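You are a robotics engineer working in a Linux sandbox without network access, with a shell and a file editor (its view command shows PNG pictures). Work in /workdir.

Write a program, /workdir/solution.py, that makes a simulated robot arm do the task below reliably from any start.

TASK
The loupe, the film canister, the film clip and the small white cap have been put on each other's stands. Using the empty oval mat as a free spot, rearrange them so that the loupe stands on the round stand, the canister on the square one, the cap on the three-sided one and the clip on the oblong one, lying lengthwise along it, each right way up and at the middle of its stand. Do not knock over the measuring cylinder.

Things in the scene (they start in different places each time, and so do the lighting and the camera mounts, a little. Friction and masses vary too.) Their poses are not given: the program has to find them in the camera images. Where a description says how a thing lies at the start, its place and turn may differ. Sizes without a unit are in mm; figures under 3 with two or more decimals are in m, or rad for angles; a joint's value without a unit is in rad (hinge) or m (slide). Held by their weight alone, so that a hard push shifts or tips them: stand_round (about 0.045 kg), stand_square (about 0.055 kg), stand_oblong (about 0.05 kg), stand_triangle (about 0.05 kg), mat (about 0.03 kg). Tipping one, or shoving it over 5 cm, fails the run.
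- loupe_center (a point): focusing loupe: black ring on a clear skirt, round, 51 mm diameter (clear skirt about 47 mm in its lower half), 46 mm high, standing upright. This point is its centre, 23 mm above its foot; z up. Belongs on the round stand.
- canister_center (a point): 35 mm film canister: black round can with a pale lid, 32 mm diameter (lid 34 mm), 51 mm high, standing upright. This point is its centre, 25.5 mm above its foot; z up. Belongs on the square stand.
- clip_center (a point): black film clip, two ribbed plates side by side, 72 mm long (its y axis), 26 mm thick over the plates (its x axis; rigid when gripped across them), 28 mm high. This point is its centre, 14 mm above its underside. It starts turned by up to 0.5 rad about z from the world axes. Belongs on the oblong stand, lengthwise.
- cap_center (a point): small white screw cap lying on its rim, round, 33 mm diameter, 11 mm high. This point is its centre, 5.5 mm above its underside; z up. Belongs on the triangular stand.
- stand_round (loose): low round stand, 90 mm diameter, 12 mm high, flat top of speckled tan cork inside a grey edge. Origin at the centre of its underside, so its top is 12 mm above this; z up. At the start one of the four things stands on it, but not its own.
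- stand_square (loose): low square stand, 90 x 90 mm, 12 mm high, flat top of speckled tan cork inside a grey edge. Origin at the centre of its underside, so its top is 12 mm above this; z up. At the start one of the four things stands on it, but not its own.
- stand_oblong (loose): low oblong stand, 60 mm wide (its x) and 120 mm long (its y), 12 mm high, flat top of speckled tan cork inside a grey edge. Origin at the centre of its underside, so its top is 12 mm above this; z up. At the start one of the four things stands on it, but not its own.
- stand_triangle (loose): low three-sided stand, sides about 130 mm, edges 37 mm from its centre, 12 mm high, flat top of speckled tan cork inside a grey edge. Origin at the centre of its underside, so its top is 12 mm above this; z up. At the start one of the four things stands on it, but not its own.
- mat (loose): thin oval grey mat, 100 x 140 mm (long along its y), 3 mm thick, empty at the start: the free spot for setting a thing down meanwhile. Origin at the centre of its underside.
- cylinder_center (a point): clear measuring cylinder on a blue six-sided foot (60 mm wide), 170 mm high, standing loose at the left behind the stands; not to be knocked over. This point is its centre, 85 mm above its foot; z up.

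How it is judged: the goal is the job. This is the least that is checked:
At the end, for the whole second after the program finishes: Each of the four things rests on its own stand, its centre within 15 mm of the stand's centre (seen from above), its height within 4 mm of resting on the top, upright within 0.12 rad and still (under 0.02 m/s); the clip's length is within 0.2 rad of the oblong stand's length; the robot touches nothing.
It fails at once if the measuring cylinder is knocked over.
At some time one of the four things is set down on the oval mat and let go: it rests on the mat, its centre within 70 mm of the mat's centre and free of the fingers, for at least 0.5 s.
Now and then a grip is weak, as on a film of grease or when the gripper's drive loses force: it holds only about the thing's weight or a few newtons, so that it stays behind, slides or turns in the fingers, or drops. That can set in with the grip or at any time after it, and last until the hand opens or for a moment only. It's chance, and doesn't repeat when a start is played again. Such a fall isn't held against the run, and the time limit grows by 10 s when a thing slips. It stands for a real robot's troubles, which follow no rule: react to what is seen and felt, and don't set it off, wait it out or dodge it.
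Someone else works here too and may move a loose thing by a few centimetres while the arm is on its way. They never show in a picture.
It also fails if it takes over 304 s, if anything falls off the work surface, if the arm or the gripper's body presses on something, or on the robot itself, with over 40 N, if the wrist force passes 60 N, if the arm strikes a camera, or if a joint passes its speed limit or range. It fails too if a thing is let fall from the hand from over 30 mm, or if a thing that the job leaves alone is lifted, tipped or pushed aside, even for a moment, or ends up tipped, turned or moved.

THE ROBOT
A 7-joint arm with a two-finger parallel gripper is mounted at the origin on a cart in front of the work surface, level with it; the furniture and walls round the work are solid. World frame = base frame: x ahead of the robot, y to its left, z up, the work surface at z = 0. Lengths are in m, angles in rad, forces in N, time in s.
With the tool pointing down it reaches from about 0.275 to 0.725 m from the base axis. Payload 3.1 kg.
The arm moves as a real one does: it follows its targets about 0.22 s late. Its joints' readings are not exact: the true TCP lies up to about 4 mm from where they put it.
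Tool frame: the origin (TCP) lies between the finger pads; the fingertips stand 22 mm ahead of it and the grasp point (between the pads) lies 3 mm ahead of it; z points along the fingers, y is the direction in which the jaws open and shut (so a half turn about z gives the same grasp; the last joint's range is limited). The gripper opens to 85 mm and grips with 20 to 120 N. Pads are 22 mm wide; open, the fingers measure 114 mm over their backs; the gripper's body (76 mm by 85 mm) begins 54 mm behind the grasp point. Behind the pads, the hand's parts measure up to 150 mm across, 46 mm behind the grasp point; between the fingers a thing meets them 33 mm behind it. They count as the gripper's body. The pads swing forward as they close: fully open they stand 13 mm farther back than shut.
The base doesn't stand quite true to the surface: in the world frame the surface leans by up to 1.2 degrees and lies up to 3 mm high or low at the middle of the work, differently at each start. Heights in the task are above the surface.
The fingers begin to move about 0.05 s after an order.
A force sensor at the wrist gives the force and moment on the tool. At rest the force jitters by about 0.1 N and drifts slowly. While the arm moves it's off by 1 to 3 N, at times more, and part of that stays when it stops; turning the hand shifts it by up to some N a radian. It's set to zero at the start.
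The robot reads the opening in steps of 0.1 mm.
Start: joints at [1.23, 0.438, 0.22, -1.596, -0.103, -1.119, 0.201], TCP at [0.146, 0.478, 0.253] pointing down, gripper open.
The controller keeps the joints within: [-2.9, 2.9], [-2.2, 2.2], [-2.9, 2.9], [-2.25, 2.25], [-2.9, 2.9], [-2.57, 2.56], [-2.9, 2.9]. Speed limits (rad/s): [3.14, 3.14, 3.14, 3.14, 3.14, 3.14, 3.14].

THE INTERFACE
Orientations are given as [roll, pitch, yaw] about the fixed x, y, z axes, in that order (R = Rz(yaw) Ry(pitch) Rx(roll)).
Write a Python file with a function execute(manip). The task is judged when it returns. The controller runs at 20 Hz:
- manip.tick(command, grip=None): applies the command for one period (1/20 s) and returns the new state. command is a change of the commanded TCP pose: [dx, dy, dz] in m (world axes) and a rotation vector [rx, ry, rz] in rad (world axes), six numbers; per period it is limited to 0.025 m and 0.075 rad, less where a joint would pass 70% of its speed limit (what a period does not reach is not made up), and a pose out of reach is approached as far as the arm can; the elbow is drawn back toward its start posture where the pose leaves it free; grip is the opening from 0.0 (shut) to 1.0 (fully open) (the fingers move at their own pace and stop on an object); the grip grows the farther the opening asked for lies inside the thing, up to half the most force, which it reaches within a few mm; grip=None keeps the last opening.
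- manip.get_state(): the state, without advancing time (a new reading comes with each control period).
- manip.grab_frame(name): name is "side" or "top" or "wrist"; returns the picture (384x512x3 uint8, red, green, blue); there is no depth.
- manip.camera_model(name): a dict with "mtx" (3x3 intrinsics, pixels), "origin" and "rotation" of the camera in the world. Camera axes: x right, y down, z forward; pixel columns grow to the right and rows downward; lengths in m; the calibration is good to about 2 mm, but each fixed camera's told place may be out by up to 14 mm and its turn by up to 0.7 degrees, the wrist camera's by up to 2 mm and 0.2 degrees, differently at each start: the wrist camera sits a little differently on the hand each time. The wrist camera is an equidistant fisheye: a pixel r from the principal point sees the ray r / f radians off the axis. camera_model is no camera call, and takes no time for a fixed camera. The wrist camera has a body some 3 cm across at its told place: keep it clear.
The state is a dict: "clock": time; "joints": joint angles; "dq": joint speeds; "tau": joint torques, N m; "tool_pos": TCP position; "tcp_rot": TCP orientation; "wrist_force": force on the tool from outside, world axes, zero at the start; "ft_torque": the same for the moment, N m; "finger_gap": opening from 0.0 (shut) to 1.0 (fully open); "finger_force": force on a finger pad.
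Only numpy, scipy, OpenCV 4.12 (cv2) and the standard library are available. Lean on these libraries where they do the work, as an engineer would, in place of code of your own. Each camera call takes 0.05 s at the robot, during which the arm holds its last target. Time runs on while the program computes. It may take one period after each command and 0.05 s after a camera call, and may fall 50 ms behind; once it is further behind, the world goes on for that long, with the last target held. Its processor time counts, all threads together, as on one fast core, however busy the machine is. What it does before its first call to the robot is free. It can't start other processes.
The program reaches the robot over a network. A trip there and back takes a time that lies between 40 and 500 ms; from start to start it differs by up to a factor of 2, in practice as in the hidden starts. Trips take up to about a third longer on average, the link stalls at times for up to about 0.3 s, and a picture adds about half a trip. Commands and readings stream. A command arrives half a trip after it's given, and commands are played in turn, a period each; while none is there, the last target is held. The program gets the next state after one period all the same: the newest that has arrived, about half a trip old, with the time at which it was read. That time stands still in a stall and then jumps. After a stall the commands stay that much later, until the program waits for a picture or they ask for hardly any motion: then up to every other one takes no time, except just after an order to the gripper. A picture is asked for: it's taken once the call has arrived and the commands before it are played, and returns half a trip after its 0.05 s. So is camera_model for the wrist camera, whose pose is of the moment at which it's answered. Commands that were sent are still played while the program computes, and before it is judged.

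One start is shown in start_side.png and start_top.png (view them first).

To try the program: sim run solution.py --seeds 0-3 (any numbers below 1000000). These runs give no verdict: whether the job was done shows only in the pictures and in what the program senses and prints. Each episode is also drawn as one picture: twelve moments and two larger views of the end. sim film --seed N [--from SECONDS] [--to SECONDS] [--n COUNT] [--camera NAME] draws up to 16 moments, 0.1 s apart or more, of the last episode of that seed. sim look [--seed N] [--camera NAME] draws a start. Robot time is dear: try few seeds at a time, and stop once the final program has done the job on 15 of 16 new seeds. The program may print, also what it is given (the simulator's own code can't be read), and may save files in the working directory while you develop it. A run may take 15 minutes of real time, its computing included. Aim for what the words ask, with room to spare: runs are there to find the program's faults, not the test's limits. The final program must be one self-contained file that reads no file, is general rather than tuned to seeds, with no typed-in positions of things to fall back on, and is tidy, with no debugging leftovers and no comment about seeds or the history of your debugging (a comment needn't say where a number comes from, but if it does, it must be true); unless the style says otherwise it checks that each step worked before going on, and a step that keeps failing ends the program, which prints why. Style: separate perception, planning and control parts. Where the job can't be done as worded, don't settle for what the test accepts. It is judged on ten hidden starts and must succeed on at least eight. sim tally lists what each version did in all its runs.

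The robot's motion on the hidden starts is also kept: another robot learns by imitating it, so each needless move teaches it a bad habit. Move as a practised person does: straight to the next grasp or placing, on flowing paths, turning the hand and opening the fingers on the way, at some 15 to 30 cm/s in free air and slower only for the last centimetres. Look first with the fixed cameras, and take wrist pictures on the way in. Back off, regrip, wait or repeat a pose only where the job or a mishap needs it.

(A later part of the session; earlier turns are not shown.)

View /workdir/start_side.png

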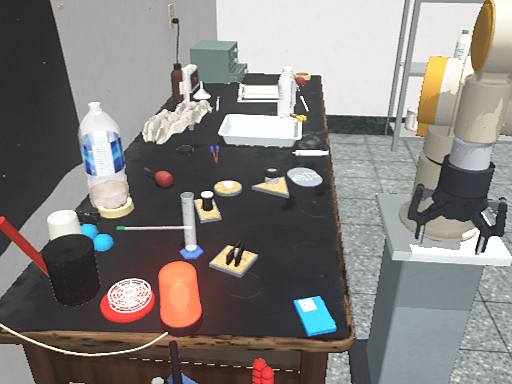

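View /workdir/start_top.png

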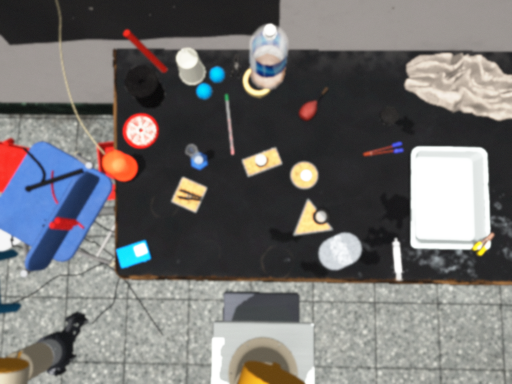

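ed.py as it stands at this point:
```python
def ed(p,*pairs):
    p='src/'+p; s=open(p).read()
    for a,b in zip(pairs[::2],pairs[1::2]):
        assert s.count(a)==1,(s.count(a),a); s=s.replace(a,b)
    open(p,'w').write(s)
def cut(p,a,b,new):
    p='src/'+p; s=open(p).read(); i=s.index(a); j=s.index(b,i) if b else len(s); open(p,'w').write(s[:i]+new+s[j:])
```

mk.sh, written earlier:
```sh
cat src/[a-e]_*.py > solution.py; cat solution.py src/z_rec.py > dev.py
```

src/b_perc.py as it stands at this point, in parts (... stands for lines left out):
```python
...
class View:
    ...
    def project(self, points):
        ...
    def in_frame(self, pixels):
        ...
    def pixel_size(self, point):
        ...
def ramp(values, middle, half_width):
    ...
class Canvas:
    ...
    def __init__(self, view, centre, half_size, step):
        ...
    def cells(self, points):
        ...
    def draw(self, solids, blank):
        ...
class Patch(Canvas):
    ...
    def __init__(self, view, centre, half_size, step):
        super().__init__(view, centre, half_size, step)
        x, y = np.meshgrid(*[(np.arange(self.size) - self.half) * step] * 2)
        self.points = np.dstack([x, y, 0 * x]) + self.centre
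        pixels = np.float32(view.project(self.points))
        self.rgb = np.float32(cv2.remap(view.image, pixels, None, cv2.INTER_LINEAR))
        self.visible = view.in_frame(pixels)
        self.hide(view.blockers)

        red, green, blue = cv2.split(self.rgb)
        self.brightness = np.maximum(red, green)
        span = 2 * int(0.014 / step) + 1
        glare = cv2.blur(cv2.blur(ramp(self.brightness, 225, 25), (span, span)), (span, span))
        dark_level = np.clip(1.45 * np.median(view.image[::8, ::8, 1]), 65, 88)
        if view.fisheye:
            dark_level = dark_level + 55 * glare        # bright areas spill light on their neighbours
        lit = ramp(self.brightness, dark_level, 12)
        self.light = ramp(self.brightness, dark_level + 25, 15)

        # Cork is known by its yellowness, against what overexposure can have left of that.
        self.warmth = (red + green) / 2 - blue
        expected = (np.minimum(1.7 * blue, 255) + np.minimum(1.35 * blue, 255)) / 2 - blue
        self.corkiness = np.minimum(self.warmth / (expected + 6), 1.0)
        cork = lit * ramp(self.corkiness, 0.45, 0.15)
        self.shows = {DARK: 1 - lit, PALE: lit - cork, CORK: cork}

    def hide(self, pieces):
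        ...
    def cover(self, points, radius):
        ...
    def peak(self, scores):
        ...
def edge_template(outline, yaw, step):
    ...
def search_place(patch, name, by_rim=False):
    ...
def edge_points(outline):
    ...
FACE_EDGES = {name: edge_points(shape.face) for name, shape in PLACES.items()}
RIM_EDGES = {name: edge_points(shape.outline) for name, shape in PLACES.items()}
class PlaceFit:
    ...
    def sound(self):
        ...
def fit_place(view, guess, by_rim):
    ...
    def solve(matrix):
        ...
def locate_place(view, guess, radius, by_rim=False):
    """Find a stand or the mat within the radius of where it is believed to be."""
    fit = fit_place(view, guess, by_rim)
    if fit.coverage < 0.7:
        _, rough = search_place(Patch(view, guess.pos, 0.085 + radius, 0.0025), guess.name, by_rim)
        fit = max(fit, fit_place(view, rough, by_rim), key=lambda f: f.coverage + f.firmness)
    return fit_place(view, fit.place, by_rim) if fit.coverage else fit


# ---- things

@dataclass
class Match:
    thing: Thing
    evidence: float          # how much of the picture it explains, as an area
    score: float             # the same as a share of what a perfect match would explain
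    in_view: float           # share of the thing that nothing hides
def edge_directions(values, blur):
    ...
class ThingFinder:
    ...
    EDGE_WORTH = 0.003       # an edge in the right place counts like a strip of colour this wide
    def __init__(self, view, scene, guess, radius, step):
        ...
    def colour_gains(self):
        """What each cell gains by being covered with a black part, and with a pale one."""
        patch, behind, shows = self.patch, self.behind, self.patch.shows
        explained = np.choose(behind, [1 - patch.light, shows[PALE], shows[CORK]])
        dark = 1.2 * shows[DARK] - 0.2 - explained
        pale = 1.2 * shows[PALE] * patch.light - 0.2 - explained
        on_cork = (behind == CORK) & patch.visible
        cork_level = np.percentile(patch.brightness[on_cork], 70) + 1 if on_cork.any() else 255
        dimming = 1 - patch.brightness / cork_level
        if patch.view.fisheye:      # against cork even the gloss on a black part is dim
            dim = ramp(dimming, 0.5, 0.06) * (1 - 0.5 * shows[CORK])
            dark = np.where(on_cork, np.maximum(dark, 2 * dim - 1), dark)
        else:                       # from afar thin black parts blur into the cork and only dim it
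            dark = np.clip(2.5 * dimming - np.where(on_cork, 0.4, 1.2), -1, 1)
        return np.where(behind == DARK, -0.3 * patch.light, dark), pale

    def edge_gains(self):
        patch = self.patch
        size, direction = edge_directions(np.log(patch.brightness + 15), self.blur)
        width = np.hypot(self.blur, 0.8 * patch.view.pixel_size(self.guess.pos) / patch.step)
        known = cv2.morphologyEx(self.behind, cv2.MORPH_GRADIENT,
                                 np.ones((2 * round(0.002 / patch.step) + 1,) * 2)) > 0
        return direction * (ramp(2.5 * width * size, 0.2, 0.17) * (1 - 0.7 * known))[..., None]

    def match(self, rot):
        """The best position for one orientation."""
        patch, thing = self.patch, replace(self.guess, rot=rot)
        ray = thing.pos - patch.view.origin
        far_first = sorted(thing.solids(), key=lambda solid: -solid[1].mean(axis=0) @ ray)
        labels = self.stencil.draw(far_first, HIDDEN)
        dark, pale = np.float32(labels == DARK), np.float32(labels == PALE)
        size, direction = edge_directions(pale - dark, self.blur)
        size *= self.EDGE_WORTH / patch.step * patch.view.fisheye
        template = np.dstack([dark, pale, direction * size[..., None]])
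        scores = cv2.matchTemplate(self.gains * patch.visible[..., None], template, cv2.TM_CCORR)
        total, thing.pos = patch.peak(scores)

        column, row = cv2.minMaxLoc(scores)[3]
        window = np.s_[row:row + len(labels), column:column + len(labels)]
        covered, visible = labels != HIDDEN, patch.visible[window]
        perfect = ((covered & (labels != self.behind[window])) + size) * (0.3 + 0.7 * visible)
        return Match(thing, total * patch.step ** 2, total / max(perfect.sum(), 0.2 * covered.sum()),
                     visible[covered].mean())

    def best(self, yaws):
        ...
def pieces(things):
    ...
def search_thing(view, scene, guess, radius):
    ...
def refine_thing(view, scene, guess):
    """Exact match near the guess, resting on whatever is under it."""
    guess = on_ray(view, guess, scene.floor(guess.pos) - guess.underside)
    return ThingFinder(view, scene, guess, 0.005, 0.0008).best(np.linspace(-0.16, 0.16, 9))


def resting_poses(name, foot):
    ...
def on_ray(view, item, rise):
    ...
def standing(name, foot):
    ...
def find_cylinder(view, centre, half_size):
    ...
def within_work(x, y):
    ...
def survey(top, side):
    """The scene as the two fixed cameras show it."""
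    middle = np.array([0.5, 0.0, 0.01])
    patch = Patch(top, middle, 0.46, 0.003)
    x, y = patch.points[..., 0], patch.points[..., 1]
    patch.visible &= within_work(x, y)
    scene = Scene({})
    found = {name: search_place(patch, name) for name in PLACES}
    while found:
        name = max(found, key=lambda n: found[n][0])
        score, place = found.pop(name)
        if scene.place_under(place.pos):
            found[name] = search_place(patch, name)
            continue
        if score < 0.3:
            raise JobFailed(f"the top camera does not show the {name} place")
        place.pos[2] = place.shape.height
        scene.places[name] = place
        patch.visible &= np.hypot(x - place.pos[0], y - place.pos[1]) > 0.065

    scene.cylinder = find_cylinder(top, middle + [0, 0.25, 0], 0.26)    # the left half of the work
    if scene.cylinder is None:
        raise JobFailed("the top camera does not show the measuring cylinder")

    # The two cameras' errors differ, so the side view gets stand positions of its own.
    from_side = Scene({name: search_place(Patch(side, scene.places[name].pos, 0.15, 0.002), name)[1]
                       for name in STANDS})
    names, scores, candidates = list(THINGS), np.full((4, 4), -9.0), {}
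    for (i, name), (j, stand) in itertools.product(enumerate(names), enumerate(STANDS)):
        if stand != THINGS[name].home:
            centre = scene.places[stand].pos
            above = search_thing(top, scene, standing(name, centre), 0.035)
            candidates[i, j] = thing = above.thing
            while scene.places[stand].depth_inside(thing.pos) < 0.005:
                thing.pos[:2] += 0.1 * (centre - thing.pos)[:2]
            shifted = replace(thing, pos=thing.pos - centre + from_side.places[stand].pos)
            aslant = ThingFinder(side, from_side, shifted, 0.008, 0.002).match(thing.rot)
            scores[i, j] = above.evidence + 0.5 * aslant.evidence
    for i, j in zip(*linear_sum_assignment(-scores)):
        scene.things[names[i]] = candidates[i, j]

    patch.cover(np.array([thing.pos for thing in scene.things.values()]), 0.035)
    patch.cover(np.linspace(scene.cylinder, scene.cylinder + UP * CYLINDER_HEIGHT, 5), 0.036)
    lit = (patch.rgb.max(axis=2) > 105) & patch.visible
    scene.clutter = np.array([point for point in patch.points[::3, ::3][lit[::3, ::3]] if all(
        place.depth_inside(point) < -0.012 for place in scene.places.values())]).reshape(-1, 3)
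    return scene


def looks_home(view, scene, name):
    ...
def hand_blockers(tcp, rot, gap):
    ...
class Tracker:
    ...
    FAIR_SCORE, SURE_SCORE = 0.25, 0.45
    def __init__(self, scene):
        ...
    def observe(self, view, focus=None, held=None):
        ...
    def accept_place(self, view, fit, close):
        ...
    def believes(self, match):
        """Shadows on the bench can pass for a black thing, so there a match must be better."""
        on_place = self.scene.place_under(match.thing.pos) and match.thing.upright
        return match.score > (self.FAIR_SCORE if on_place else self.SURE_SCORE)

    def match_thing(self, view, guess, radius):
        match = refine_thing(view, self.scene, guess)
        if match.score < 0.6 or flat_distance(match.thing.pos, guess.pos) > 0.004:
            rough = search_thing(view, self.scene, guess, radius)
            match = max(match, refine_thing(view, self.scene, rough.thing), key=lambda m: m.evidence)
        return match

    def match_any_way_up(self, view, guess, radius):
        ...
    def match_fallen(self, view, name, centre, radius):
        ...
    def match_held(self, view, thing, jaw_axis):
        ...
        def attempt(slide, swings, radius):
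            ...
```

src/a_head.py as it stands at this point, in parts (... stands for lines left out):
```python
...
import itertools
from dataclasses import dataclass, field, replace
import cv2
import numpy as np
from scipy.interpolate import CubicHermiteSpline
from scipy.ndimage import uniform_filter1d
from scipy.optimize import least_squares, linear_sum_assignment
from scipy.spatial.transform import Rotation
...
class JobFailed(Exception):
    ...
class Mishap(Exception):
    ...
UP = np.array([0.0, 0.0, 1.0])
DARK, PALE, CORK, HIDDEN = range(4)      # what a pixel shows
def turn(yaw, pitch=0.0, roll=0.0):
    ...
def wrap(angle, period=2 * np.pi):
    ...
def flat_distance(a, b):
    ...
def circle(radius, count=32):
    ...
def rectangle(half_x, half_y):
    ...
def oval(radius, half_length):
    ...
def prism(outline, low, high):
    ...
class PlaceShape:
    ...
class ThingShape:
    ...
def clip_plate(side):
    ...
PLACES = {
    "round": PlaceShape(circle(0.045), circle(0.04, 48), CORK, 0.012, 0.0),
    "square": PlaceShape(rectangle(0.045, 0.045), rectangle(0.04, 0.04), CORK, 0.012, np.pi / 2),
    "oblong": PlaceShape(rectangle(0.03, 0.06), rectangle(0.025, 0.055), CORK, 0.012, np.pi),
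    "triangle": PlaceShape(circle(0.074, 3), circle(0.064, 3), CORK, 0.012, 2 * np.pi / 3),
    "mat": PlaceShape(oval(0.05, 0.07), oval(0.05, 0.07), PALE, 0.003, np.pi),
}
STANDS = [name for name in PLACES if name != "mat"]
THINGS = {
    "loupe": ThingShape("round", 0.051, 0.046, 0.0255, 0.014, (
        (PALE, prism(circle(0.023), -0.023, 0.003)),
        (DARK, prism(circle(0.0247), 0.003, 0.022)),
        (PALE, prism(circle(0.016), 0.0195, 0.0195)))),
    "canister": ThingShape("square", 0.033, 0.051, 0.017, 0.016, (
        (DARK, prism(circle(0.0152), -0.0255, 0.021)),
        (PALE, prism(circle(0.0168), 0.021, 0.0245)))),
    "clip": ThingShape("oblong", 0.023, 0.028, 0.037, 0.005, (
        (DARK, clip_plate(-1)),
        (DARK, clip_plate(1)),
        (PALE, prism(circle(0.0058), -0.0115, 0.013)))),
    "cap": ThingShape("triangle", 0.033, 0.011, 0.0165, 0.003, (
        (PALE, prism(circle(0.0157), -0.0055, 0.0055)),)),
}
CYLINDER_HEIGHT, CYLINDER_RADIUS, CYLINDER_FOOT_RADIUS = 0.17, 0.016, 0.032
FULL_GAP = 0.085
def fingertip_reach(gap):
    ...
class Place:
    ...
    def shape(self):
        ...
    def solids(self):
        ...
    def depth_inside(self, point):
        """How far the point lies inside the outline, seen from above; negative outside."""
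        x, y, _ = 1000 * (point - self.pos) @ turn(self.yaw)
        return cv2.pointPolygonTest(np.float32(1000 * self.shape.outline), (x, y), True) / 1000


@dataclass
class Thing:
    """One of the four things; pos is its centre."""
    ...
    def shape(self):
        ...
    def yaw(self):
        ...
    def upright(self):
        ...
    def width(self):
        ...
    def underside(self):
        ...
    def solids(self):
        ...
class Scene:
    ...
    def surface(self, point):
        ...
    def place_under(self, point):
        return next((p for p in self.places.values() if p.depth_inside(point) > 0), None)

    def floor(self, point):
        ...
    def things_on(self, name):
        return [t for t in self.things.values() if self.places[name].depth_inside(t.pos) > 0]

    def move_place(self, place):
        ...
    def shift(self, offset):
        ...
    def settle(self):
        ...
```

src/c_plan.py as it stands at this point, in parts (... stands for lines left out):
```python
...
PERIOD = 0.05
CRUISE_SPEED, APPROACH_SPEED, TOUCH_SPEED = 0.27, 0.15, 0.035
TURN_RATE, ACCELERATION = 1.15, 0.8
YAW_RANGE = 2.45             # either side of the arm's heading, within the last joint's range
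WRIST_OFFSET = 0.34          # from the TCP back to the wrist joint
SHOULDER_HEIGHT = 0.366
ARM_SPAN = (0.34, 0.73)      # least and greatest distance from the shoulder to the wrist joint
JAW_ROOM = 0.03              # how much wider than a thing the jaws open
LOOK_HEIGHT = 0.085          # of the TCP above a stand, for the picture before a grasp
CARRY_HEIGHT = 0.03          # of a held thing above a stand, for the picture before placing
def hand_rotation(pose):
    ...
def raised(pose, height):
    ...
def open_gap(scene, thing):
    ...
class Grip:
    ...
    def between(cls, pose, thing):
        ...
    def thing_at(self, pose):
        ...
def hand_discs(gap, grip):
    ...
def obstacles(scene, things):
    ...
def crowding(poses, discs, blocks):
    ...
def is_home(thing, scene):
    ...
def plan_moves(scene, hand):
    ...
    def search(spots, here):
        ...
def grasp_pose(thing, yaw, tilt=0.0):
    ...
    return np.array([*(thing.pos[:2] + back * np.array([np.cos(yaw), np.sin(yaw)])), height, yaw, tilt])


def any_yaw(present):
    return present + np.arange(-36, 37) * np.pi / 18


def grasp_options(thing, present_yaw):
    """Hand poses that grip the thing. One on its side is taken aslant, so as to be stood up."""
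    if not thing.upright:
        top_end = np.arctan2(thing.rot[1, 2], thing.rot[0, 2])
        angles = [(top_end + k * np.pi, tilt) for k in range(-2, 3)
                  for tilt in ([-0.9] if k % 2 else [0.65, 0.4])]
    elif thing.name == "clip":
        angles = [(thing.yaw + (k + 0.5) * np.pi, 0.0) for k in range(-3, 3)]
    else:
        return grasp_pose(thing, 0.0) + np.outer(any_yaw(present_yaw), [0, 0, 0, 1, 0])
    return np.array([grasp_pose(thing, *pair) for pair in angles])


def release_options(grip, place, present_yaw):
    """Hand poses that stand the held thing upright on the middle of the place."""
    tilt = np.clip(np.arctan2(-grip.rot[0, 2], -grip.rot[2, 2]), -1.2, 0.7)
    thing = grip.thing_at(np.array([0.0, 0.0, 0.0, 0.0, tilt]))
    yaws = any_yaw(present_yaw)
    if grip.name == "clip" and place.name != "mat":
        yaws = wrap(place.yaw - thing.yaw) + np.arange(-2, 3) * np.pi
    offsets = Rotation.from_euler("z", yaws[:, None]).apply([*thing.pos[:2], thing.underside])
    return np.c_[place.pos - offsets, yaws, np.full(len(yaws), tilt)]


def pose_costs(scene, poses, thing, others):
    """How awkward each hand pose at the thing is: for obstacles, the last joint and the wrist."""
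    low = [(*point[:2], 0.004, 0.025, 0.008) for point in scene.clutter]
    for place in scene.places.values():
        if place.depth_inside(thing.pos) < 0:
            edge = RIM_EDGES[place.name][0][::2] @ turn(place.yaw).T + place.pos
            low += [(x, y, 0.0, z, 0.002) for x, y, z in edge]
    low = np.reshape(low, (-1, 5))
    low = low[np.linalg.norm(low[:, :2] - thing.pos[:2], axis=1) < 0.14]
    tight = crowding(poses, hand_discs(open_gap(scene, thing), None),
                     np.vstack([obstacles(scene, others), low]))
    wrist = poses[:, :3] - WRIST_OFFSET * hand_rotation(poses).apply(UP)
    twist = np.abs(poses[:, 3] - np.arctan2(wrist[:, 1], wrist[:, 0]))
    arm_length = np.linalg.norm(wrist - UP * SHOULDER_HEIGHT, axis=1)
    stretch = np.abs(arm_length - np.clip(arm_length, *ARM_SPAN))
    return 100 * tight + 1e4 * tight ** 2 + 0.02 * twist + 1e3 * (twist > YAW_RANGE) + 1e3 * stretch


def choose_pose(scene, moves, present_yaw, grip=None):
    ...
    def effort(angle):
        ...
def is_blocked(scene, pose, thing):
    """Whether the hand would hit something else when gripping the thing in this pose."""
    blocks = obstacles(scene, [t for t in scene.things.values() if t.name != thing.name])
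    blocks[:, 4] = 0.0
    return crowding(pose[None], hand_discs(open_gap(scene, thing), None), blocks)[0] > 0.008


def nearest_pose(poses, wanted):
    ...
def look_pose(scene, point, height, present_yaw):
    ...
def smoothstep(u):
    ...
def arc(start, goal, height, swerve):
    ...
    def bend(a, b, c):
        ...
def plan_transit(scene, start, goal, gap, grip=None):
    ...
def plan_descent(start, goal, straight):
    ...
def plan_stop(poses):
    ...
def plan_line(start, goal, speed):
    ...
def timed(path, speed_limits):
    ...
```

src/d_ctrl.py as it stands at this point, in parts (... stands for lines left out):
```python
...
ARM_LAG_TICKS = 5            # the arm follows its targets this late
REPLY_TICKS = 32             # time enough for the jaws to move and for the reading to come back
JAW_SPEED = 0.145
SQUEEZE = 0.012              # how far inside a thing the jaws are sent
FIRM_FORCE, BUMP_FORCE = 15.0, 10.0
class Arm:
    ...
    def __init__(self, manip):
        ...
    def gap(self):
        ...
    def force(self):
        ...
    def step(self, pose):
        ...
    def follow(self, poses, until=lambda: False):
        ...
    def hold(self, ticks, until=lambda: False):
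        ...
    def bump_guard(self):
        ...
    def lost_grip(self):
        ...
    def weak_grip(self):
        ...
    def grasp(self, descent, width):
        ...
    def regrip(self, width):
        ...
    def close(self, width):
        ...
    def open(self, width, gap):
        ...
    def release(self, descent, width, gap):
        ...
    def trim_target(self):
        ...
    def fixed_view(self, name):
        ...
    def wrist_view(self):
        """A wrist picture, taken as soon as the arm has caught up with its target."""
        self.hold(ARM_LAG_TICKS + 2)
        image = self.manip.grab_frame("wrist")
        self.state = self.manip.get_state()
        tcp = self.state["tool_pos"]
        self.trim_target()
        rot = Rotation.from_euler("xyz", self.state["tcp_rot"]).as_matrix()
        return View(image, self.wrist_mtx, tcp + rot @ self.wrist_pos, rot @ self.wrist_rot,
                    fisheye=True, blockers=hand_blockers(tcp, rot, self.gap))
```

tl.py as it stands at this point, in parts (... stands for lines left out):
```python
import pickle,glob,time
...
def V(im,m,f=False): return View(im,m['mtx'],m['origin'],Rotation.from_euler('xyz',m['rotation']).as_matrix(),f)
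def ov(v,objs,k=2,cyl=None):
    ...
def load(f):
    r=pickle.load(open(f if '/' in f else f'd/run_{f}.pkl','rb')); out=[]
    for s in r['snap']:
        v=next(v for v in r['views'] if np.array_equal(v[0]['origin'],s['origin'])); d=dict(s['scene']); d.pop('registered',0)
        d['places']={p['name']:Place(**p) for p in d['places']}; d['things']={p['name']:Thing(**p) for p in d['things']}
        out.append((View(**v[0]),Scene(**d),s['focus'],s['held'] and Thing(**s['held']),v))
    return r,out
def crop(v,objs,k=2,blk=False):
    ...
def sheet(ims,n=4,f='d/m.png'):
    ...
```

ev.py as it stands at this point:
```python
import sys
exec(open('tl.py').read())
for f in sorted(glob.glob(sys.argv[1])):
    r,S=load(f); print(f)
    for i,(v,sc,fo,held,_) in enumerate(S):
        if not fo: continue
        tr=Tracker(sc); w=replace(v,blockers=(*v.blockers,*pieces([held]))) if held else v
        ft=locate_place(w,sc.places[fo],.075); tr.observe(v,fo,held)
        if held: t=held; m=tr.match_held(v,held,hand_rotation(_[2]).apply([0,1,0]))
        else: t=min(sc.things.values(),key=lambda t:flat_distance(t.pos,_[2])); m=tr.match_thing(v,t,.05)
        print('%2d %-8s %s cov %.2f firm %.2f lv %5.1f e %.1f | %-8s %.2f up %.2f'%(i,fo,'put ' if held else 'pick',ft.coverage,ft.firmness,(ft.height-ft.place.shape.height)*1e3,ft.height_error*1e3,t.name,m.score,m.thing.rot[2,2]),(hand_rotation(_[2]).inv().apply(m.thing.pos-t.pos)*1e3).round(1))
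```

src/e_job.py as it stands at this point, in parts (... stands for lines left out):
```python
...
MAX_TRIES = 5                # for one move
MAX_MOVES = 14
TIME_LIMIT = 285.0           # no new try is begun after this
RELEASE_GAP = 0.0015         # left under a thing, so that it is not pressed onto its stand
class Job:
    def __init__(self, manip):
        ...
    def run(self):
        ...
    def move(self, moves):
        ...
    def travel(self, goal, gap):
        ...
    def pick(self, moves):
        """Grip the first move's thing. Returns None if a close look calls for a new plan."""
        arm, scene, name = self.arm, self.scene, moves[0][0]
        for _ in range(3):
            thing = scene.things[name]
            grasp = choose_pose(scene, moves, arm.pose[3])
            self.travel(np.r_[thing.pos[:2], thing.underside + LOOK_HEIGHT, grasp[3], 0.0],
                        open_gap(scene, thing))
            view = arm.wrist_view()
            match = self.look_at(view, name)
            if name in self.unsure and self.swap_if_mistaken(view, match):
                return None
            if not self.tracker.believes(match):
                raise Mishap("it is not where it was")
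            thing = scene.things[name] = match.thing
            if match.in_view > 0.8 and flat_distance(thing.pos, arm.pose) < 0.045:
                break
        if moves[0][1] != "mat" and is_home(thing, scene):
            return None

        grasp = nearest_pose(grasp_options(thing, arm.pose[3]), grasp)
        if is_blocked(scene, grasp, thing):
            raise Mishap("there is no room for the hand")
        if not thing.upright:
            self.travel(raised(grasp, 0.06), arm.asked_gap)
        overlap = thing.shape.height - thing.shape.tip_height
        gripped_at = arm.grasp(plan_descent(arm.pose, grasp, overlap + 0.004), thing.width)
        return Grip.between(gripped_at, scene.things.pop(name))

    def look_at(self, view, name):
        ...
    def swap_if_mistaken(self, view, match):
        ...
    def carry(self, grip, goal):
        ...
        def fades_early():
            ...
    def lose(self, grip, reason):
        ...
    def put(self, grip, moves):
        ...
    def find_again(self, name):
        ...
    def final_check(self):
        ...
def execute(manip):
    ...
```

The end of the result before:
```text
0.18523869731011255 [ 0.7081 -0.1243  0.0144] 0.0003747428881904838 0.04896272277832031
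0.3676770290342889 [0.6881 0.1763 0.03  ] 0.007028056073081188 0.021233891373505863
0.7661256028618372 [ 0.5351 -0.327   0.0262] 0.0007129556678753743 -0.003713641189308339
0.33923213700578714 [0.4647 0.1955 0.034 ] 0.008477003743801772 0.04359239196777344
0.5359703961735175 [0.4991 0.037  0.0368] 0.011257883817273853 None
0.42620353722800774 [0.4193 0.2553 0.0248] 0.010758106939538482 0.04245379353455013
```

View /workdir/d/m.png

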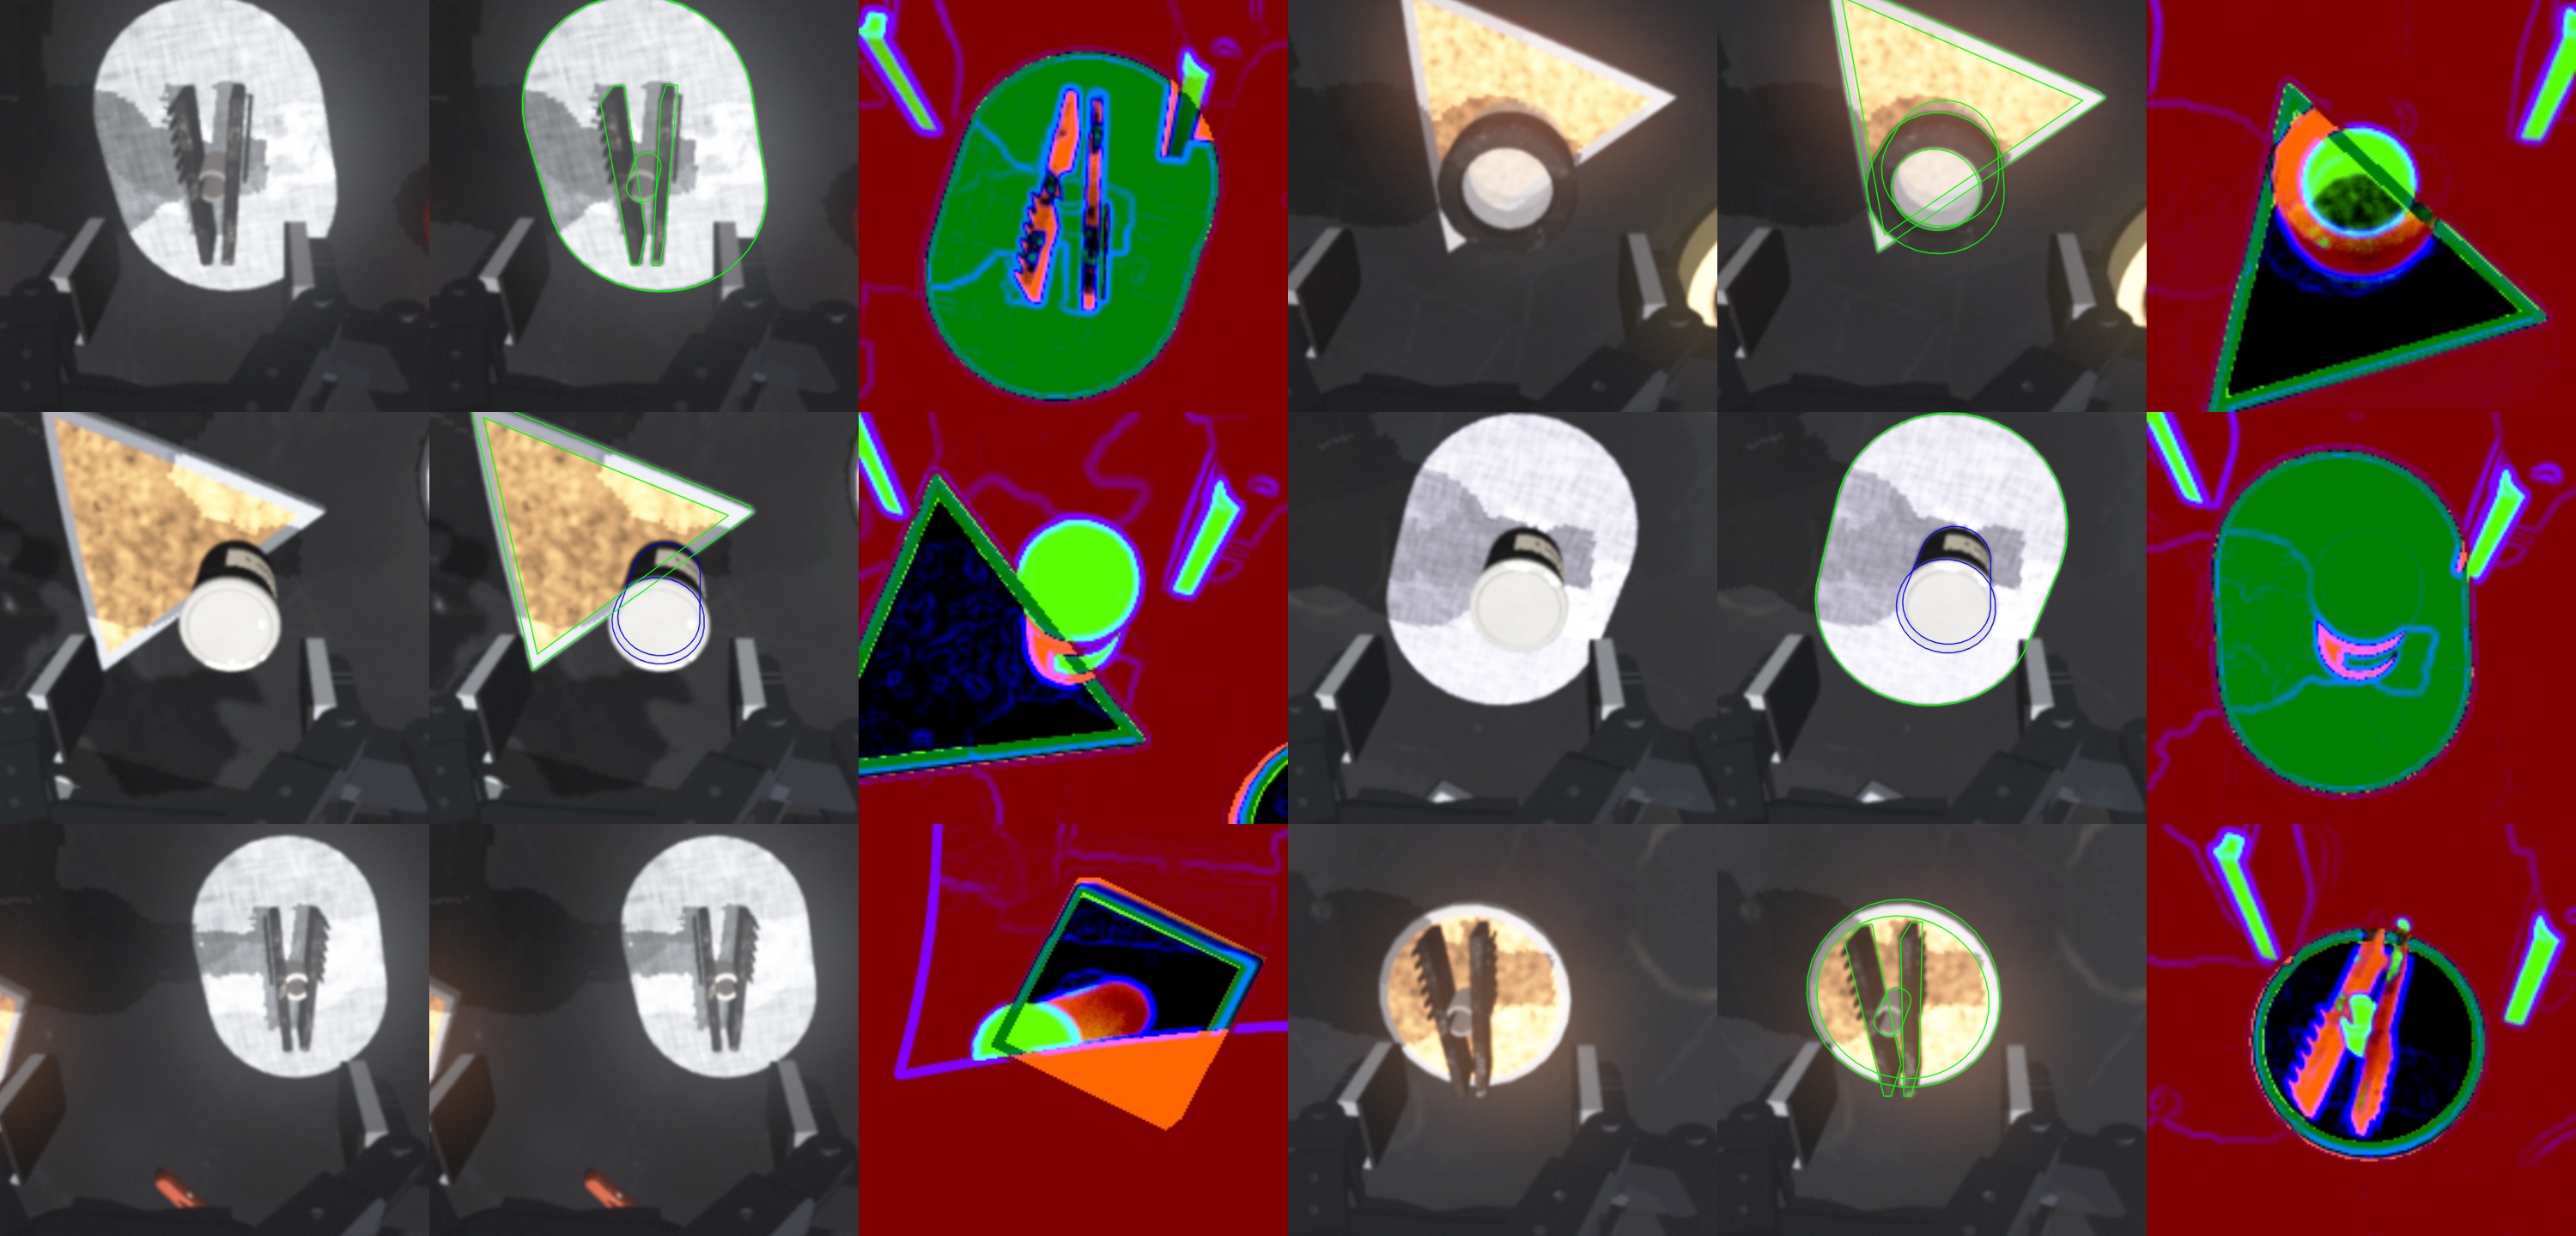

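```bash
cd /workdir; cat > t10.py <<'E'
exec(open('tl.py').read())
def deh(image,sig,pw):
    light=(np.float32(image)/255)**2.2
    small=cv2.resize(light,None,fx=.25,fy=.25,interpolation=cv2.INTER_AREA)
    glow=cv2.GaussianBlur(small**pw,(0,0),sig/4)
    bench=cv2.erode(np.uint8(small[...,1]<.15),np.ones((3,3)))>0; bench[70:]=0
    K=[];R=[]
    for c in range(3):
        g=glow[...,c][bench]; y=small[...,c][bench]; A=np.c_[g,g*0+1]; x=np.linalg.lstsq(A,y,rcond=None)[0]; K.append(x[0]); R.append((A@x-y).std())
    return np.round(K,2),round(float(R[0]*1e3),1)
for f,i in [('4108204',8),('4108204',2),('4108204',0),('4108204',9),('4313203',6),('4313203',7),('4136232',10),('3881023',11)]:
    v=load(f)[1][i][0]; print(f,i)
    for pw in(1,3): print('  ',*[deh(v.image,s,pw) for s in(10,16,24,36)])
E
python3 t10.py | sed 's/array//g;s/, dtype=float32//g'
```

```text
4108204 8
   (([0.59, 0.25, 0.28]), 25.7) (([0.41, 0.18, 0.21]), 30.4) (([0.32, 0.15, 0.18]), 33.4) (([0.25, 0.14, 0.17]), 36.1)
   (([1.1 , 0.42, 0.52]), 31.6) (([0.59, 0.28, 0.36]), 34.2) (([0.39, 0.22, 0.29]), 35.8) (([0.27, 0.19, 0.25]), 37.4)
4108204 2
   (([0.43, 0.29, 0.23]), 11.2) (([0.31, 0.2 , 0.17]), 10.6) (([0.28, 0.18, 0.15]), 9.6) (([0.28, 0.18, 0.15]), 10.7)
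   (([0.68, 0.47, 0.35]), 16.8) (([0.45, 0.33, 0.31]), 13.4) (([0.39, 0.3 , 0.3 ]), 10.9) (([0.38, 0.3 , 0.32]), 11.1)
4108204 0
   (([0.34, 0.4 , 0.54]), 17.0) (([0.24, 0.27, 0.4 ]), 18.0) (([0.2 , 0.23, 0.35]), 18.7) (([0.18, 0.23, 0.34]), 19.8)
   (([0.32, 0.47, 0.68]), 21.1) (([0.25, 0.35, 0.58]), 20.6) (([0.21, 0.31, 0.54]), 20.5) (([0.18, 0.31, 0.52]), 21.0)
4108204 9
   (([0.49, 0.25, 0.28]), 24.2) (([0.32, 0.18, 0.21]), 27.8) (([0.25, 0.16, 0.19]), 29.8) (([0.23, 0.16, 0.19]), 31.5)
   (([0.79, 0.39, 0.48]), 28.8) (([0.39, 0.25, 0.33]), 30.6) (([0.28, 0.22, 0.29]), 31.5) (([0.24, 0.22, 0.28]), 32.5)
4313203 6
   (([0.47, 0.37, 0.41]), 19.2) (([0.34, 0.26, 0.3 ]), 21.7) (([0.28, 0.23, 0.28]), 22.9) (([0.25, 0.22, 0.28]), 24.0)
   (([0.44, 0.3 , 0.33]), 26.0) (([0.3 , 0.25, 0.3 ]), 25.9) (([0.25, 0.23, 0.32]), 26.1) (([0.22, 0.23, 0.35]), 26.4)
4313203 7
   (([0.54, 0.41, 0.47]), 20.8) (([0.4 , 0.26, 0.3 ]), 23.8) (([0.34, 0.21, 0.25]), 25.3) (([0.32, 0.19, 0.23]), 26.5)
   (([0.68, 0.27, 0.32]), 28.3) (([0.49, 0.27, 0.34]), 27.8) (([0.41, 0.28, 0.36]), 27.4) (([0.37, 0.29, 0.36]), 27.7)
4136232 10
   (([0.17, 0.18, 0.15]), 13.0) (([0.05, 0.06, 0.05]), 13.6) (([0.02, 0.02, 0.02]), 13.8) (([-0.01, -0.  , -0.  ]), 13.8)
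   (([-0.05, -0.04, -0.01]), 13.8) (([-0.04, -0.03, -0.01]), 13.7) (([-0.04, -0.03, -0.01]), 13.7) (([-0.04, -0.03, -0.02]), 13.7)
3881023 11
   (([0.35, 0.06, 0.07]), 25.1) (([0.21, 0.03, 0.05]), 27.5) (([0.16, 0.03, 0.04]), 28.5) (([0.14, 0.02, 0.03]), 29.2)
   (([0.56, 0.09, 0.13]), 25.1) (([0.3 , 0.05, 0.09]), 27.4) (([0.21, 0.04, 0.08]), 28.4) (([0.17, 0.03, 0.07]), 29.2)
```

```bash
cd /workdir; python3 - <<'E'
from ed import *
ed('b_perc.py','''def ramp(''','''def remove_haze(image):
    """Take out the glow that bright areas spread; the dark bench shows how strong it is."""
    light = cv2.LUT(image, np.float32(np.linspace(0, 1, 256) ** 2.2))
    small = cv2.resize(light, None, fx=0.25, fy=0.25, interpolation=cv2.INTER_AREA)
    glow = cv2.GaussianBlur(small, (0, 0), 6)
    bench = cv2.erode(np.uint8((small < [0.28, 0.15, 0.17]).all(axis=2)), np.ones((3, 3))) > 0
    bench[3 * len(bench) // 4:] = False         # the hand
    if bench.sum() < 200:
        return image
    glow *= np.clip([np.polyfit(glow[bench, c], small[bench, c], 1)[0] for c in range(3)], 0, 0.3)
    light = np.maximum(light - cv2.resize(glow, image.shape[1::-1]), 0.25 * light)
    return np.uint8(255 * cv2.pow(light, 1 / 2.2) + 0.5)


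def ramp(''','''        span = 2 * int(0.014 / step) + 1
        glare = cv2.blur(cv2.blur(ramp(self.brightness, 225, 25), (span, span)), (span, span))
''','''        span = 2 * int(0.008 / step) + 1
        glare = cv2.blur(cv2.blur(ramp(self.brightness, 215, 25), (span, span)), (span, span))
''','55 * glare        # bright areas spill light on their neighbours','55 * glare        # bright areas blur into their neighbours',
'''    guess = on_ray(view, guess, scene.floor(guess.pos) - guess.underside)
''','''    nearest = max(scene.places.values(), key=lambda place: place.depth_inside(guess.pos))
    guess = on_ray(view, guess, nearest.pos[2] - guess.underside)
    guess = on_ray(view, guess, scene.floor(guess.pos) - guess.underside)
''','''    in_view: float ''','''    outline: float           # how much of its edges is there, whatever the colours
    in_view: float ''','''        return Match(thing, total * patch.step ** 2, total / max(perfect.sum(), 0.2 * covered.sum()),
                     visible[covered].mean())''','''        edges = (self.gains[window][..., 2:] * template[..., 2:])[visible].sum()
        return Match(thing, total * patch.step ** 2, total / max(perfect.sum(), 0.2 * covered.sum()),
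                     edges / (size.sum() + 1e-9), visible[covered].mean())''',
'''        on_place = self.scene.place_under(match.thing.pos) and match.thing.upright
        return match.score > (self.FAIR_SCORE if on_place else self.SURE_SCORE)
''','''        if self.scene.place_under(match.thing.pos) and match.thing.upright:
            return match.score > self.FAIR_SCORE or match.outline > 0.5
        return match.score > self.SURE_SCORE and match.in_view > 0.6
''','''    lit = (patch.rgb.max(axis=2) > 105) & patch.visible
''','''    lit = cv2.dilate(np.uint8((patch.rgb.max(axis=2) > 95) & patch.visible), np.ones((3, 3))) > 0
''','place.depth_inside(point) < -0.012','place.depth_inside(point) < -0.015',
'''        match = refine_thing(view, self.scene, guess)
        if match.score < 0.6''','''        match = refine_thing(view, self.scene, guess)
        if match.score < 0.55''')
ed('a_head.py','''        return next((p for p in self.places.values() if p.depth_inside(point) > 0), None)''','''        return next((place for place in self.places.values() if place.carries(point)), None)''',
'self.places[name].depth_inside(t.pos) > 0]','self.places[name].carries(t.pos)]','''True) / 1000
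''','''True) / 1000

    def carries(self, point):
        """Whether a thing centred there is on top; one beside it would be a radius away."""
        return self.depth_inside(point) > -0.007
''')
ed('c_plan.py','if place.depth_inside(thing.pos) < 0:','if not place.carries(thing.pos):')
ed('d_ctrl.py','return View(image, self.wrist_mtx, tcp + rot @ self.wrist_pos, rot @ self.wrist_rot,\n                    fisheye','return View(remove_haze(image), self.wrist_mtx, tcp + rot @ self.wrist_pos,\n                    rot @ self.wrist_rot, fisheye')
E
mkdir d/b; mv d/run_* d/b
sed -i "s/out.append((View(\*\*v\[0\]),/out.append((replace(View(**v[0]),image=remove_haze(v[0]['image'])) if f[:4] in('d\/a\/','d\/b\/') else View(**v[0]),/" tl.py
sed -i "s/%.2f up %.2f'/%.2f ol %.2f up %.2f'/; s/m.score,m.thing.rot/m.score,m.outline,m.thing.rot/" ev.py
OMP_NUM_THREADS=1 python3 ev.py 'd/b/run*' > d/ev.txt; grep -A18 4108204 d/ev.txt; grep -A12 4136232 d/ev.txt; echo; awk '$14<0.5 || $5<0.4' d/ev.txt
```

```text
d/b/run_4108204.pkl
 0 round    pick cov 0.94 firm 0.45 lv  -1.7 e 0.6 | clip     0.60 ol 0.53 up 1.00 [-0.8  3.1  0. ]
 1 mat      put  cov 0.64 firm 0.17 lv  -2.2 e 0.7 | clip     0.41 ol 0.30 up 1.00 [1.  0.1 0. ]
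 2 triangle pick cov 0.69 firm 0.25 lv  -5.6 e 0.8 | loupe    0.74 ol 0.63 up 1.00 [4.7 1.4 0. ]
 3 round    put  cov 0.58 firm 0.25 lv  -0.9 e 1.1 | loupe    0.66 ol 0.49 up 1.00 [-1.2  1.9  0. ]
 4 square   pick cov 0.94 firm 0.44 lv  -0.7 e 0.5 | cap      0.74 ol 0.16 up 1.00 [-0.2  1.6  0. ]
 5 triangle put  cov 0.66 firm 0.24 lv  -5.7 e 0.6 | cap      0.72 ol 0.03 up 1.00 [0.9 1.1 0. ]
 6 oblong   pick cov 0.79 firm 0.15 lv  -0.8 e 0.7 | canister 0.85 ol 0.64 up 1.00 [-1.8  1.4  0. ]
 7 square   put  cov 0.62 firm 0.25 lv  -0.4 e 0.8 | canister 0.84 ol 0.49 up 1.00 [1.  0.1 0. ]
 8 mat      pick cov 0.88 firm 0.26 lv  -2.6 e 0.6 | clip     0.48 ol 0.64 up 1.00 [0.7 0.9 0. ]
13 mat      pick cov 0.88 firm 0.26 lv  -2.3 e 0.6 | clip     0.51 ol 0.69 up 1.00 [0.9 2.2 0. ]
23 mat      pick cov 0.89 firm 0.27 lv  -2.4 e 0.6 | clip     0.49 ol 0.69 up 1.00 [2.9 2.4 0. ]
28 mat      pick cov 0.88 firm 0.26 lv  -2.4 e 0.6 | clip     0.53 ol 0.70 up 1.00 [2.8 2.5 0. ]
d/b/run_4136232.pkl
 0 oblong   pick cov 0.82 firm 0.29 lv  -1.2 e 0.7 | loupe    0.63 ol 0.70 up 1.00 [2.3 3.5 0. ]
 1 mat      put  cov 0.62 firm 0.17 lv   6.2 e 0.8 | loupe    0.68 ol 0.50 up 1.00 [1.1 0.9 0. ]
 2 round    pick cov 0.85 firm 0.37 lv  -2.5 e 0.6 | clip     0.62 ol 0.54 up 1.00 [1.6 3.2 0. ]
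 3 oblong   put  cov 0.43 firm 0.15 lv  -0.8 e 1.5 | clip     0.63 ol 0.32 up 1.00 [1.  0.3 0. ]
 4 mat      pick cov 1.00 firm 0.33 lv   5.7 e 0.5 | loupe    0.83 ol 0.84 up 1.00 [0.8 0.2 0. ]
d/b/run_4136232.pkl
 0 oblong   pick cov 0.82 firm 0.29 lv  -1.2 e 0.7 | loupe    0.63 ol 0.70 up 1.00 [2.3 3.5 0. ]
 1 mat      put  cov 0.62 firm 0.17 lv   6.2 e 0.8 | loupe    0.68 ol 0.50 up 1.00 [1.1 0.9 0. ]
 2 round    pick cov 0.85 firm 0.37 lv  -2.5 e 0.6 | clip     0.62 ol 0.54 up 1.00 [1.6 3.2 0. ]
 3 oblong   put  cov 0.43 firm 0.15 lv  -0.8 e 1.5 | clip     0.63 ol 0.32 up 1.00 [1.  0.3 0. ]
 4 mat      pick cov 1.00 firm 0.33 lv   5.7 e 0.5 | loupe    0.83 ol 0.84 up 1.00 [0.8 0.2 0. ]
 5 round    put  cov 0.58 firm 0.25 lv  -1.6 e 1.1 | loupe    0.62 ol 0.44 up 1.00 [-0.3  1.   0. ]
 6 triangle pick cov 0.89 firm 0.39 lv   2.0 e 0.6 | canister 0.82 ol 0.69 up 1.00 [-1.5  7.9  0. ]
 7 mat      put  cov 0.69 firm 0.17 lv   5.1 e 0.7 | canister 0.54 ol 0.40 up 1.00 [ 0.3 -1.  -0. ]
 8 square   pick cov 0.96 firm 0.46 lv   2.6 e 0.5 | cap      0.75 ol 0.09 up 1.00 [-1.   0.5  0. ]
 9 triangle put  cov 0.68 firm 0.26 lv   0.9 e 0.6 | cap      0.71 ol 0.00 up 1.00 [1.6 1.5 0. ]
10 mat      pick cov 0.90 firm 0.33 lv   5.3 e 0.5 | canister 0.34 ol 0.49 up 1.00 [6.6 9.  0. ]
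11 square   put  cov 0.57 firm 0.25 lv   1.7 e 1.0 | canister 0.77 ol 0.50 up 1.00 [-2.2  0.4  0. ]

d/b/run_3881023.pkl
d/b/run_3897440.pkl
d/b/run_3948448.pkl
 5 oblong   put  cov 0.39 firm 0.14 lv   2.5 e 1.7 | clip     0.61 ol 0.33 up 1.00 [ 1.  -0.2 -0. ]
d/b/run_3967593.pkl
d/b/run_3976989.pkl
d/b/run_4108204.pkl
 1 mat      put  cov 0.64 firm 0.17 lv  -2.2 e 0.7 | clip     0.41 ol 0.30 up 1.00 [1.  0.1 0. ]
 8 mat      pick cov 0.88 firm 0.26 lv  -2.6 e 0.6 | clip     0.48 ol 0.64 up 1.00 [0.7 0.9 0. ]
23 mat      pick cov 0.89 firm 0.27 lv  -2.4 e 0.6 | clip     0.49 ol 0.69 up 1.00 [2.9 2.4 0. ]
d/b/run_4136232.pkl
10 mat      pick cov 0.90 firm 0.33 lv   5.3 e 0.5 | canister 0.34 ol 0.49 up 1.00 [6.6 9.  0. ]
d/b/run_4284358.pkl
 7 mat      put  cov 0.58 firm 0.25 lv  -0.8 e 0.7 | clip     0.47 ol 0.31 up 1.00 [ 1.4 -0.2 -0. ]
d/b/run_4313203.pkl
 7 oblong   put  cov 0.34 firm 0.10 lv  -2.1 e 2.0 | clip     0.62 ol 0.32 up 1.00 [-0.7 -1.2 -0. ]
```

```bash
cd /workdir; python3 - <<'E'
from ed import *
ed('b_perc.py','''        return np.where(behind == DARK, -0.3''','''        if self.guess.name == "canister":       # its label may face the camera
            dark = np.where(behind == PALE, np.maximum(dark, -0.3), dark)
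        return np.where(behind == DARK, -0.3''','''        known = cv2''','''        size *= np.where(self.behind == PALE, 2.0, 1.0)     # white on the mat makes a faint edge
        known = cv2''')
cut('c_plan.py','def grasp_options','def release_options','''def grasp_options(thing, present_yaw):
    """Hand poses that grip the thing, the usual ones first.

    A thing on its side is taken aslant, so that it can be stood up. The clip may be taken higher
    and the cap off centre, which keeps the pads off a stand that they lie close to.
    """
    if not thing.upright:
        top_end = np.arctan2(thing.rot[1, 2], thing.rot[0, 2])
        return np.array([grasp_pose(thing, top_end + k * np.pi, tilt) for k in range(-2, 3)
                         for tilt in ([-0.9] if k % 2 else [0.65, 0.4])])
    if thing.name == "clip":
        poses = np.array([grasp_pose(thing, thing.yaw + (k + 0.5) * np.pi) for k in range(-3, 3)])
        return np.vstack([poses, raised(poses, 0.011)])
    poses = grasp_pose(thing, 0.0) + np.outer(any_yaw(present_yaw), [0, 0, 0, 1, 0])
    if thing.name == "cap":
        aside = 0.006 * np.c_[np.cos(poses[:, 3]), np.sin(poses[:, 3]), np.zeros((len(poses), 3))]
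        return np.vstack([poses, poses + aside, poses - aside])
    return poses


''')
cut('c_plan.py','def pose_costs','    wrist = poses','''def low_obstacles(scene, thing):
    """Points on the rims of the places round a thing, and on the clutter, as obstacles."""
    rims = [(*point[:2], 0.0, point[2], 0.003)
            for place in scene.places.values() if not place.carries(thing.pos)
            for point in RIM_EDGES[place.name][0][::2] @ turn(place.yaw).T + place.pos]
    clutter = np.c_[scene.clutter[:, :2], np.tile([0.0, 0.025, 0.008], (len(scene.clutter), 1))]
    return [rows[np.linalg.norm(rows[:, :2] - thing.pos[:2], axis=1) < (0.08 if thing.upright else 0.2)]
            for rows in (np.array(rims), clutter)]


def pose_costs(scene, poses, thing, others):
    """How awkward each hand pose at the thing is: for obstacles, the last joint and the wrist."""
    tight = crowding(poses, hand_discs(open_gap(scene, thing), None),
                     np.vstack([obstacles(scene, others), *low_obstacles(scene, thing)]))
''')
ed('c_plan.py','''    return 100 * tight + 1e4 * tight ** 2 + 0.02 * twist + 1e3 * (twist > YAW_RANGE) + 1e3 * stretch''','''    unusual = np.linalg.norm(poses[:, :3] - poses[0, :3], axis=1) * thing.upright
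    return (100 * tight + 1e4 * tight ** 2 + 100 * unusual + 0.02 * twist
            + 1e3 * (twist > YAW_RANGE) + 1e3 * stretch)''',
'''    blocks[:, 4] = 0.0
''','''    blocks = np.vstack([blocks, low_obstacles(scene, thing)[0]])
    blocks[:, 4] = 0.0
''','blocks)[0] > 0.008','blocks)[0] > 0.005')
ed('e_job.py','''        grasp = nearest_pose(grasp_options(thing, arm.pose[3]), grasp)
        if is_blocked''','''        grasp = nearest_pose(grasp_options(thing, arm.pose[3]), grasp)
        if name in self.fallen or is_blocked(scene, grasp, thing):
            grasp = choose_pose(scene, moves, arm.pose[3])
        if is_blocked''','''        if not thing.upright:
            self.travel(raised(grasp, 0.06), arm.asked_gap)
''','''        arm.asked_gap = open_gap(scene, thing)
        if np.abs(grasp - arm.pose)[3:].max() > 0.35:
            self.travel(raised(grasp, 0.06), arm.asked_gap)
''')
E
cat > src/inj.py <<'E'

# test only: let go of things in mid-carry
_carry=Job.carry; _done=set()
def carry(self,grip,goal):
    arm=self.arm
    if grip.name in _done: return _carry(self,grip,goal)
    _done.add(grip.name); rng=np.random.default_rng(int(goal[0]*1e6)); u=rng.uniform(.3,.7); st=arm.pose.copy(); L=flat_distance(st,goal); m=arm.manip.m; n=[0]
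    class P:
        def tick(s,c,g):
            if flat_distance(arm.pose,st)>u*L and n[0]<3:
                if not n[0]: print('  INJECT',grip.name,arm.pose)
                n[0]+=1; g=1.
            return m.tick(c,g)
        def __getattr__(s,k): return getattr(m,k)
    arm.manip.m=P()
    try: return _carry(self,grip,goal)
    finally: arm.manip.m=m
Job.carry=carry
E
echo 'cat dev.py src/inj.py > inj.py' >> mk.sh; sh mk.sh; sim run inj.py --seeds 9-10
```

```text
seed 9: ran (107.35 s, 59.93 s of it while the program computed)
  peaks (forces smoothed over 0.04 s; joint_speed as a share of its limit): {'wrist_N': 8.74, 'joint_speed': 0.41}
  printed:
    d/run_4108204.pkl
    5.1 pick clip yaw 1.83 sc 0.60 vis 1.00 up 1 d [-13.4  -7.9  -1.6] lv -1.7
      INJECT clip [0.6016 0.0102 0.066  1.8726 0.    ]
    clip: it slipped out of the hand
         FALLEN (np.float64(0.34), np.True_, array([ 0.7316, -0.1645,  0.0163])) [ 0.6262 -0.0199  0.013 ]
    17.0 pick clip yaw 1.03 sc 0.07 vis 0.82 up 0 d [ 28.1 -22.5  -3.4] lv -0.8
    clip: it is not where it was
         FALLEN (np.float64(0.32), np.False_, array([ 0.6804, -0.036 ,  0.0126])) [ 0.7343 -0.1615  0.0162]
         FALLEN (np.float64(0.34), np.True_, array([0.5914, 0.0196, 0.013 ])) [ 0.7343 -0.1615  0.0162]
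         FALLEN (np.float64(0.4), np.True_, array([0.5928, 0.0091, 0.013 ])) [0.4204 0.2531 0.0104]
         FALLEN (np.float64(0.3), np.True_, array([ 0.7214, -0.3531,  0.0135])) [ 0.5074 -0.2059  0.0113]
         FALLEN (np.float64(0.51), np.False_, array([0.6308, 0.1449, 0.0124])) [0.5002 0.0349 0.0108]
    58.9 pick clip yaw 0.27 sc 0.08 vis 0.95 up 0 d [ 0.4 14.8  0. ] lv -0.8
    clip: it is not where it was
         FALLEN (np.float64(0.22), np.True_, array([0.5004, 0.0427, 0.0248])) [0.6308 0.1449 0.0124]
         FALLEN (np.float64(0.29), np.True_, array([0.5064, 0.4272, 0.0126])) [0.6308 0.1449 0.0124]
         FALLEN (np.float64(0.36), np.True_, array([0.597 , 0.0014, 0.013 ])) [0.4204 0.2531 0.0104]
         FALLEN (np.float64(0.44), np.True_, array([0.5928, 0.019 , 0.013 ])) [ 0.7051 -0.1218  0.0022]
         FALLEN (np.float64(0.39), np.False_, array([ 0.5284, -0.0288,  0.0125])) [ 0.5042 -0.2077  0.0113]
         FALLEN (np.float64(0.57), np.False_, array([ 0.7611, -0.1013,  0.0128])) [0.499  0.0337 0.0108]
    Stopped: the clip cannot be found.
seed 10: ran (93.89 s, 40.4 s of it while the program computed)
  peaks (forces smoothed over 0.04 s; joint_speed as a share of its limit): {'wrist_N': 24.65, 'joint_speed': 0.23}
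  printed:
    d/run_4216563.pkl
    5.9 pick loupe yaw 0.05 sc 0.55 vis 1.00 up 1 d [-6.  -8.7  0.1] lv 0.1
      INJECT loupe [ 0.4556  0.0576  0.0744 -0.4838  0.    ]
    loupe: it slipped out of the hand
         FALLEN (np.float64(0.84), np.True_, array([0.4705, 0.0706, 0.0231])) [0.4551 0.0288 0.0231]
    16.4 pick loupe yaw -0.99 sc 0.78 vis 1.00 up 1 d [3.2 0.8 0. ] lv 0.1
         held sc 0.68 up 1.00 d [ 2. -3.  0.] lv 0.3
    25.1 pick clip yaw -1.83 sc 0.76 vis 1.00 up 1 d [ 6.2  2.1 -1.6] lv -1.5
      INJECT clip [ 0.4562  0.0049  0.1051 -1.7883  0.    ]
    clip: it slipped out of the hand
         FALLEN (np.float64(0.44), np.True_, array([0.4603, 0.0793, 0.0141])) [0.4563 0.0419 0.0141]
         FALLEN (np.float64(0.57), np.False_, array([0.4259, 0.2249, 0.0136])) [0.4563 0.0419 0.0141]
    45.7 pick clip yaw -0.12 sc 0.10 vis 1.00 up 0 d [-3.2 -0.7 13.3] lv 1.8
    clip: it is not where it was
         FALLEN (np.float64(0.24), np.True_, array([0.5468, 0.3251, 0.0153])) [0.4283 0.2275 0.0269]
         FALLEN (np.float64(0.4), np.True_, array([0.6084, 0.5293, 0.0151])) [0.4283 0.2275 0.0269]
         FALLEN (np.float64(0.43), np.True_, array([0.457 , 0.0827, 0.0145])) [ 0.4563 -0.0513  0.003 ]
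         FALLEN (np.float64(0.27), np.True_, array([ 0.3821, -0.4843,  0.0125])) [ 0.453  -0.2271  0.0107]
         FALLEN (np.float64(0.26), np.False_, array([ 0.5329, -0.0368,  0.0136])) [0.659  0.1653 0.0127]
         FALLEN (np.float64(0.29), np.False_, array([ 0.4979, -0.1817,  0.0125])) [ 0.6771 -0.1671  0.0115]
    Stopped: the clip cannot be found.
seed 9 drawn, picture: /workdir/pics/film_26_9.png
seed 10 drawn, picture: /workdir/pics/film_26_10.png
2 run
```

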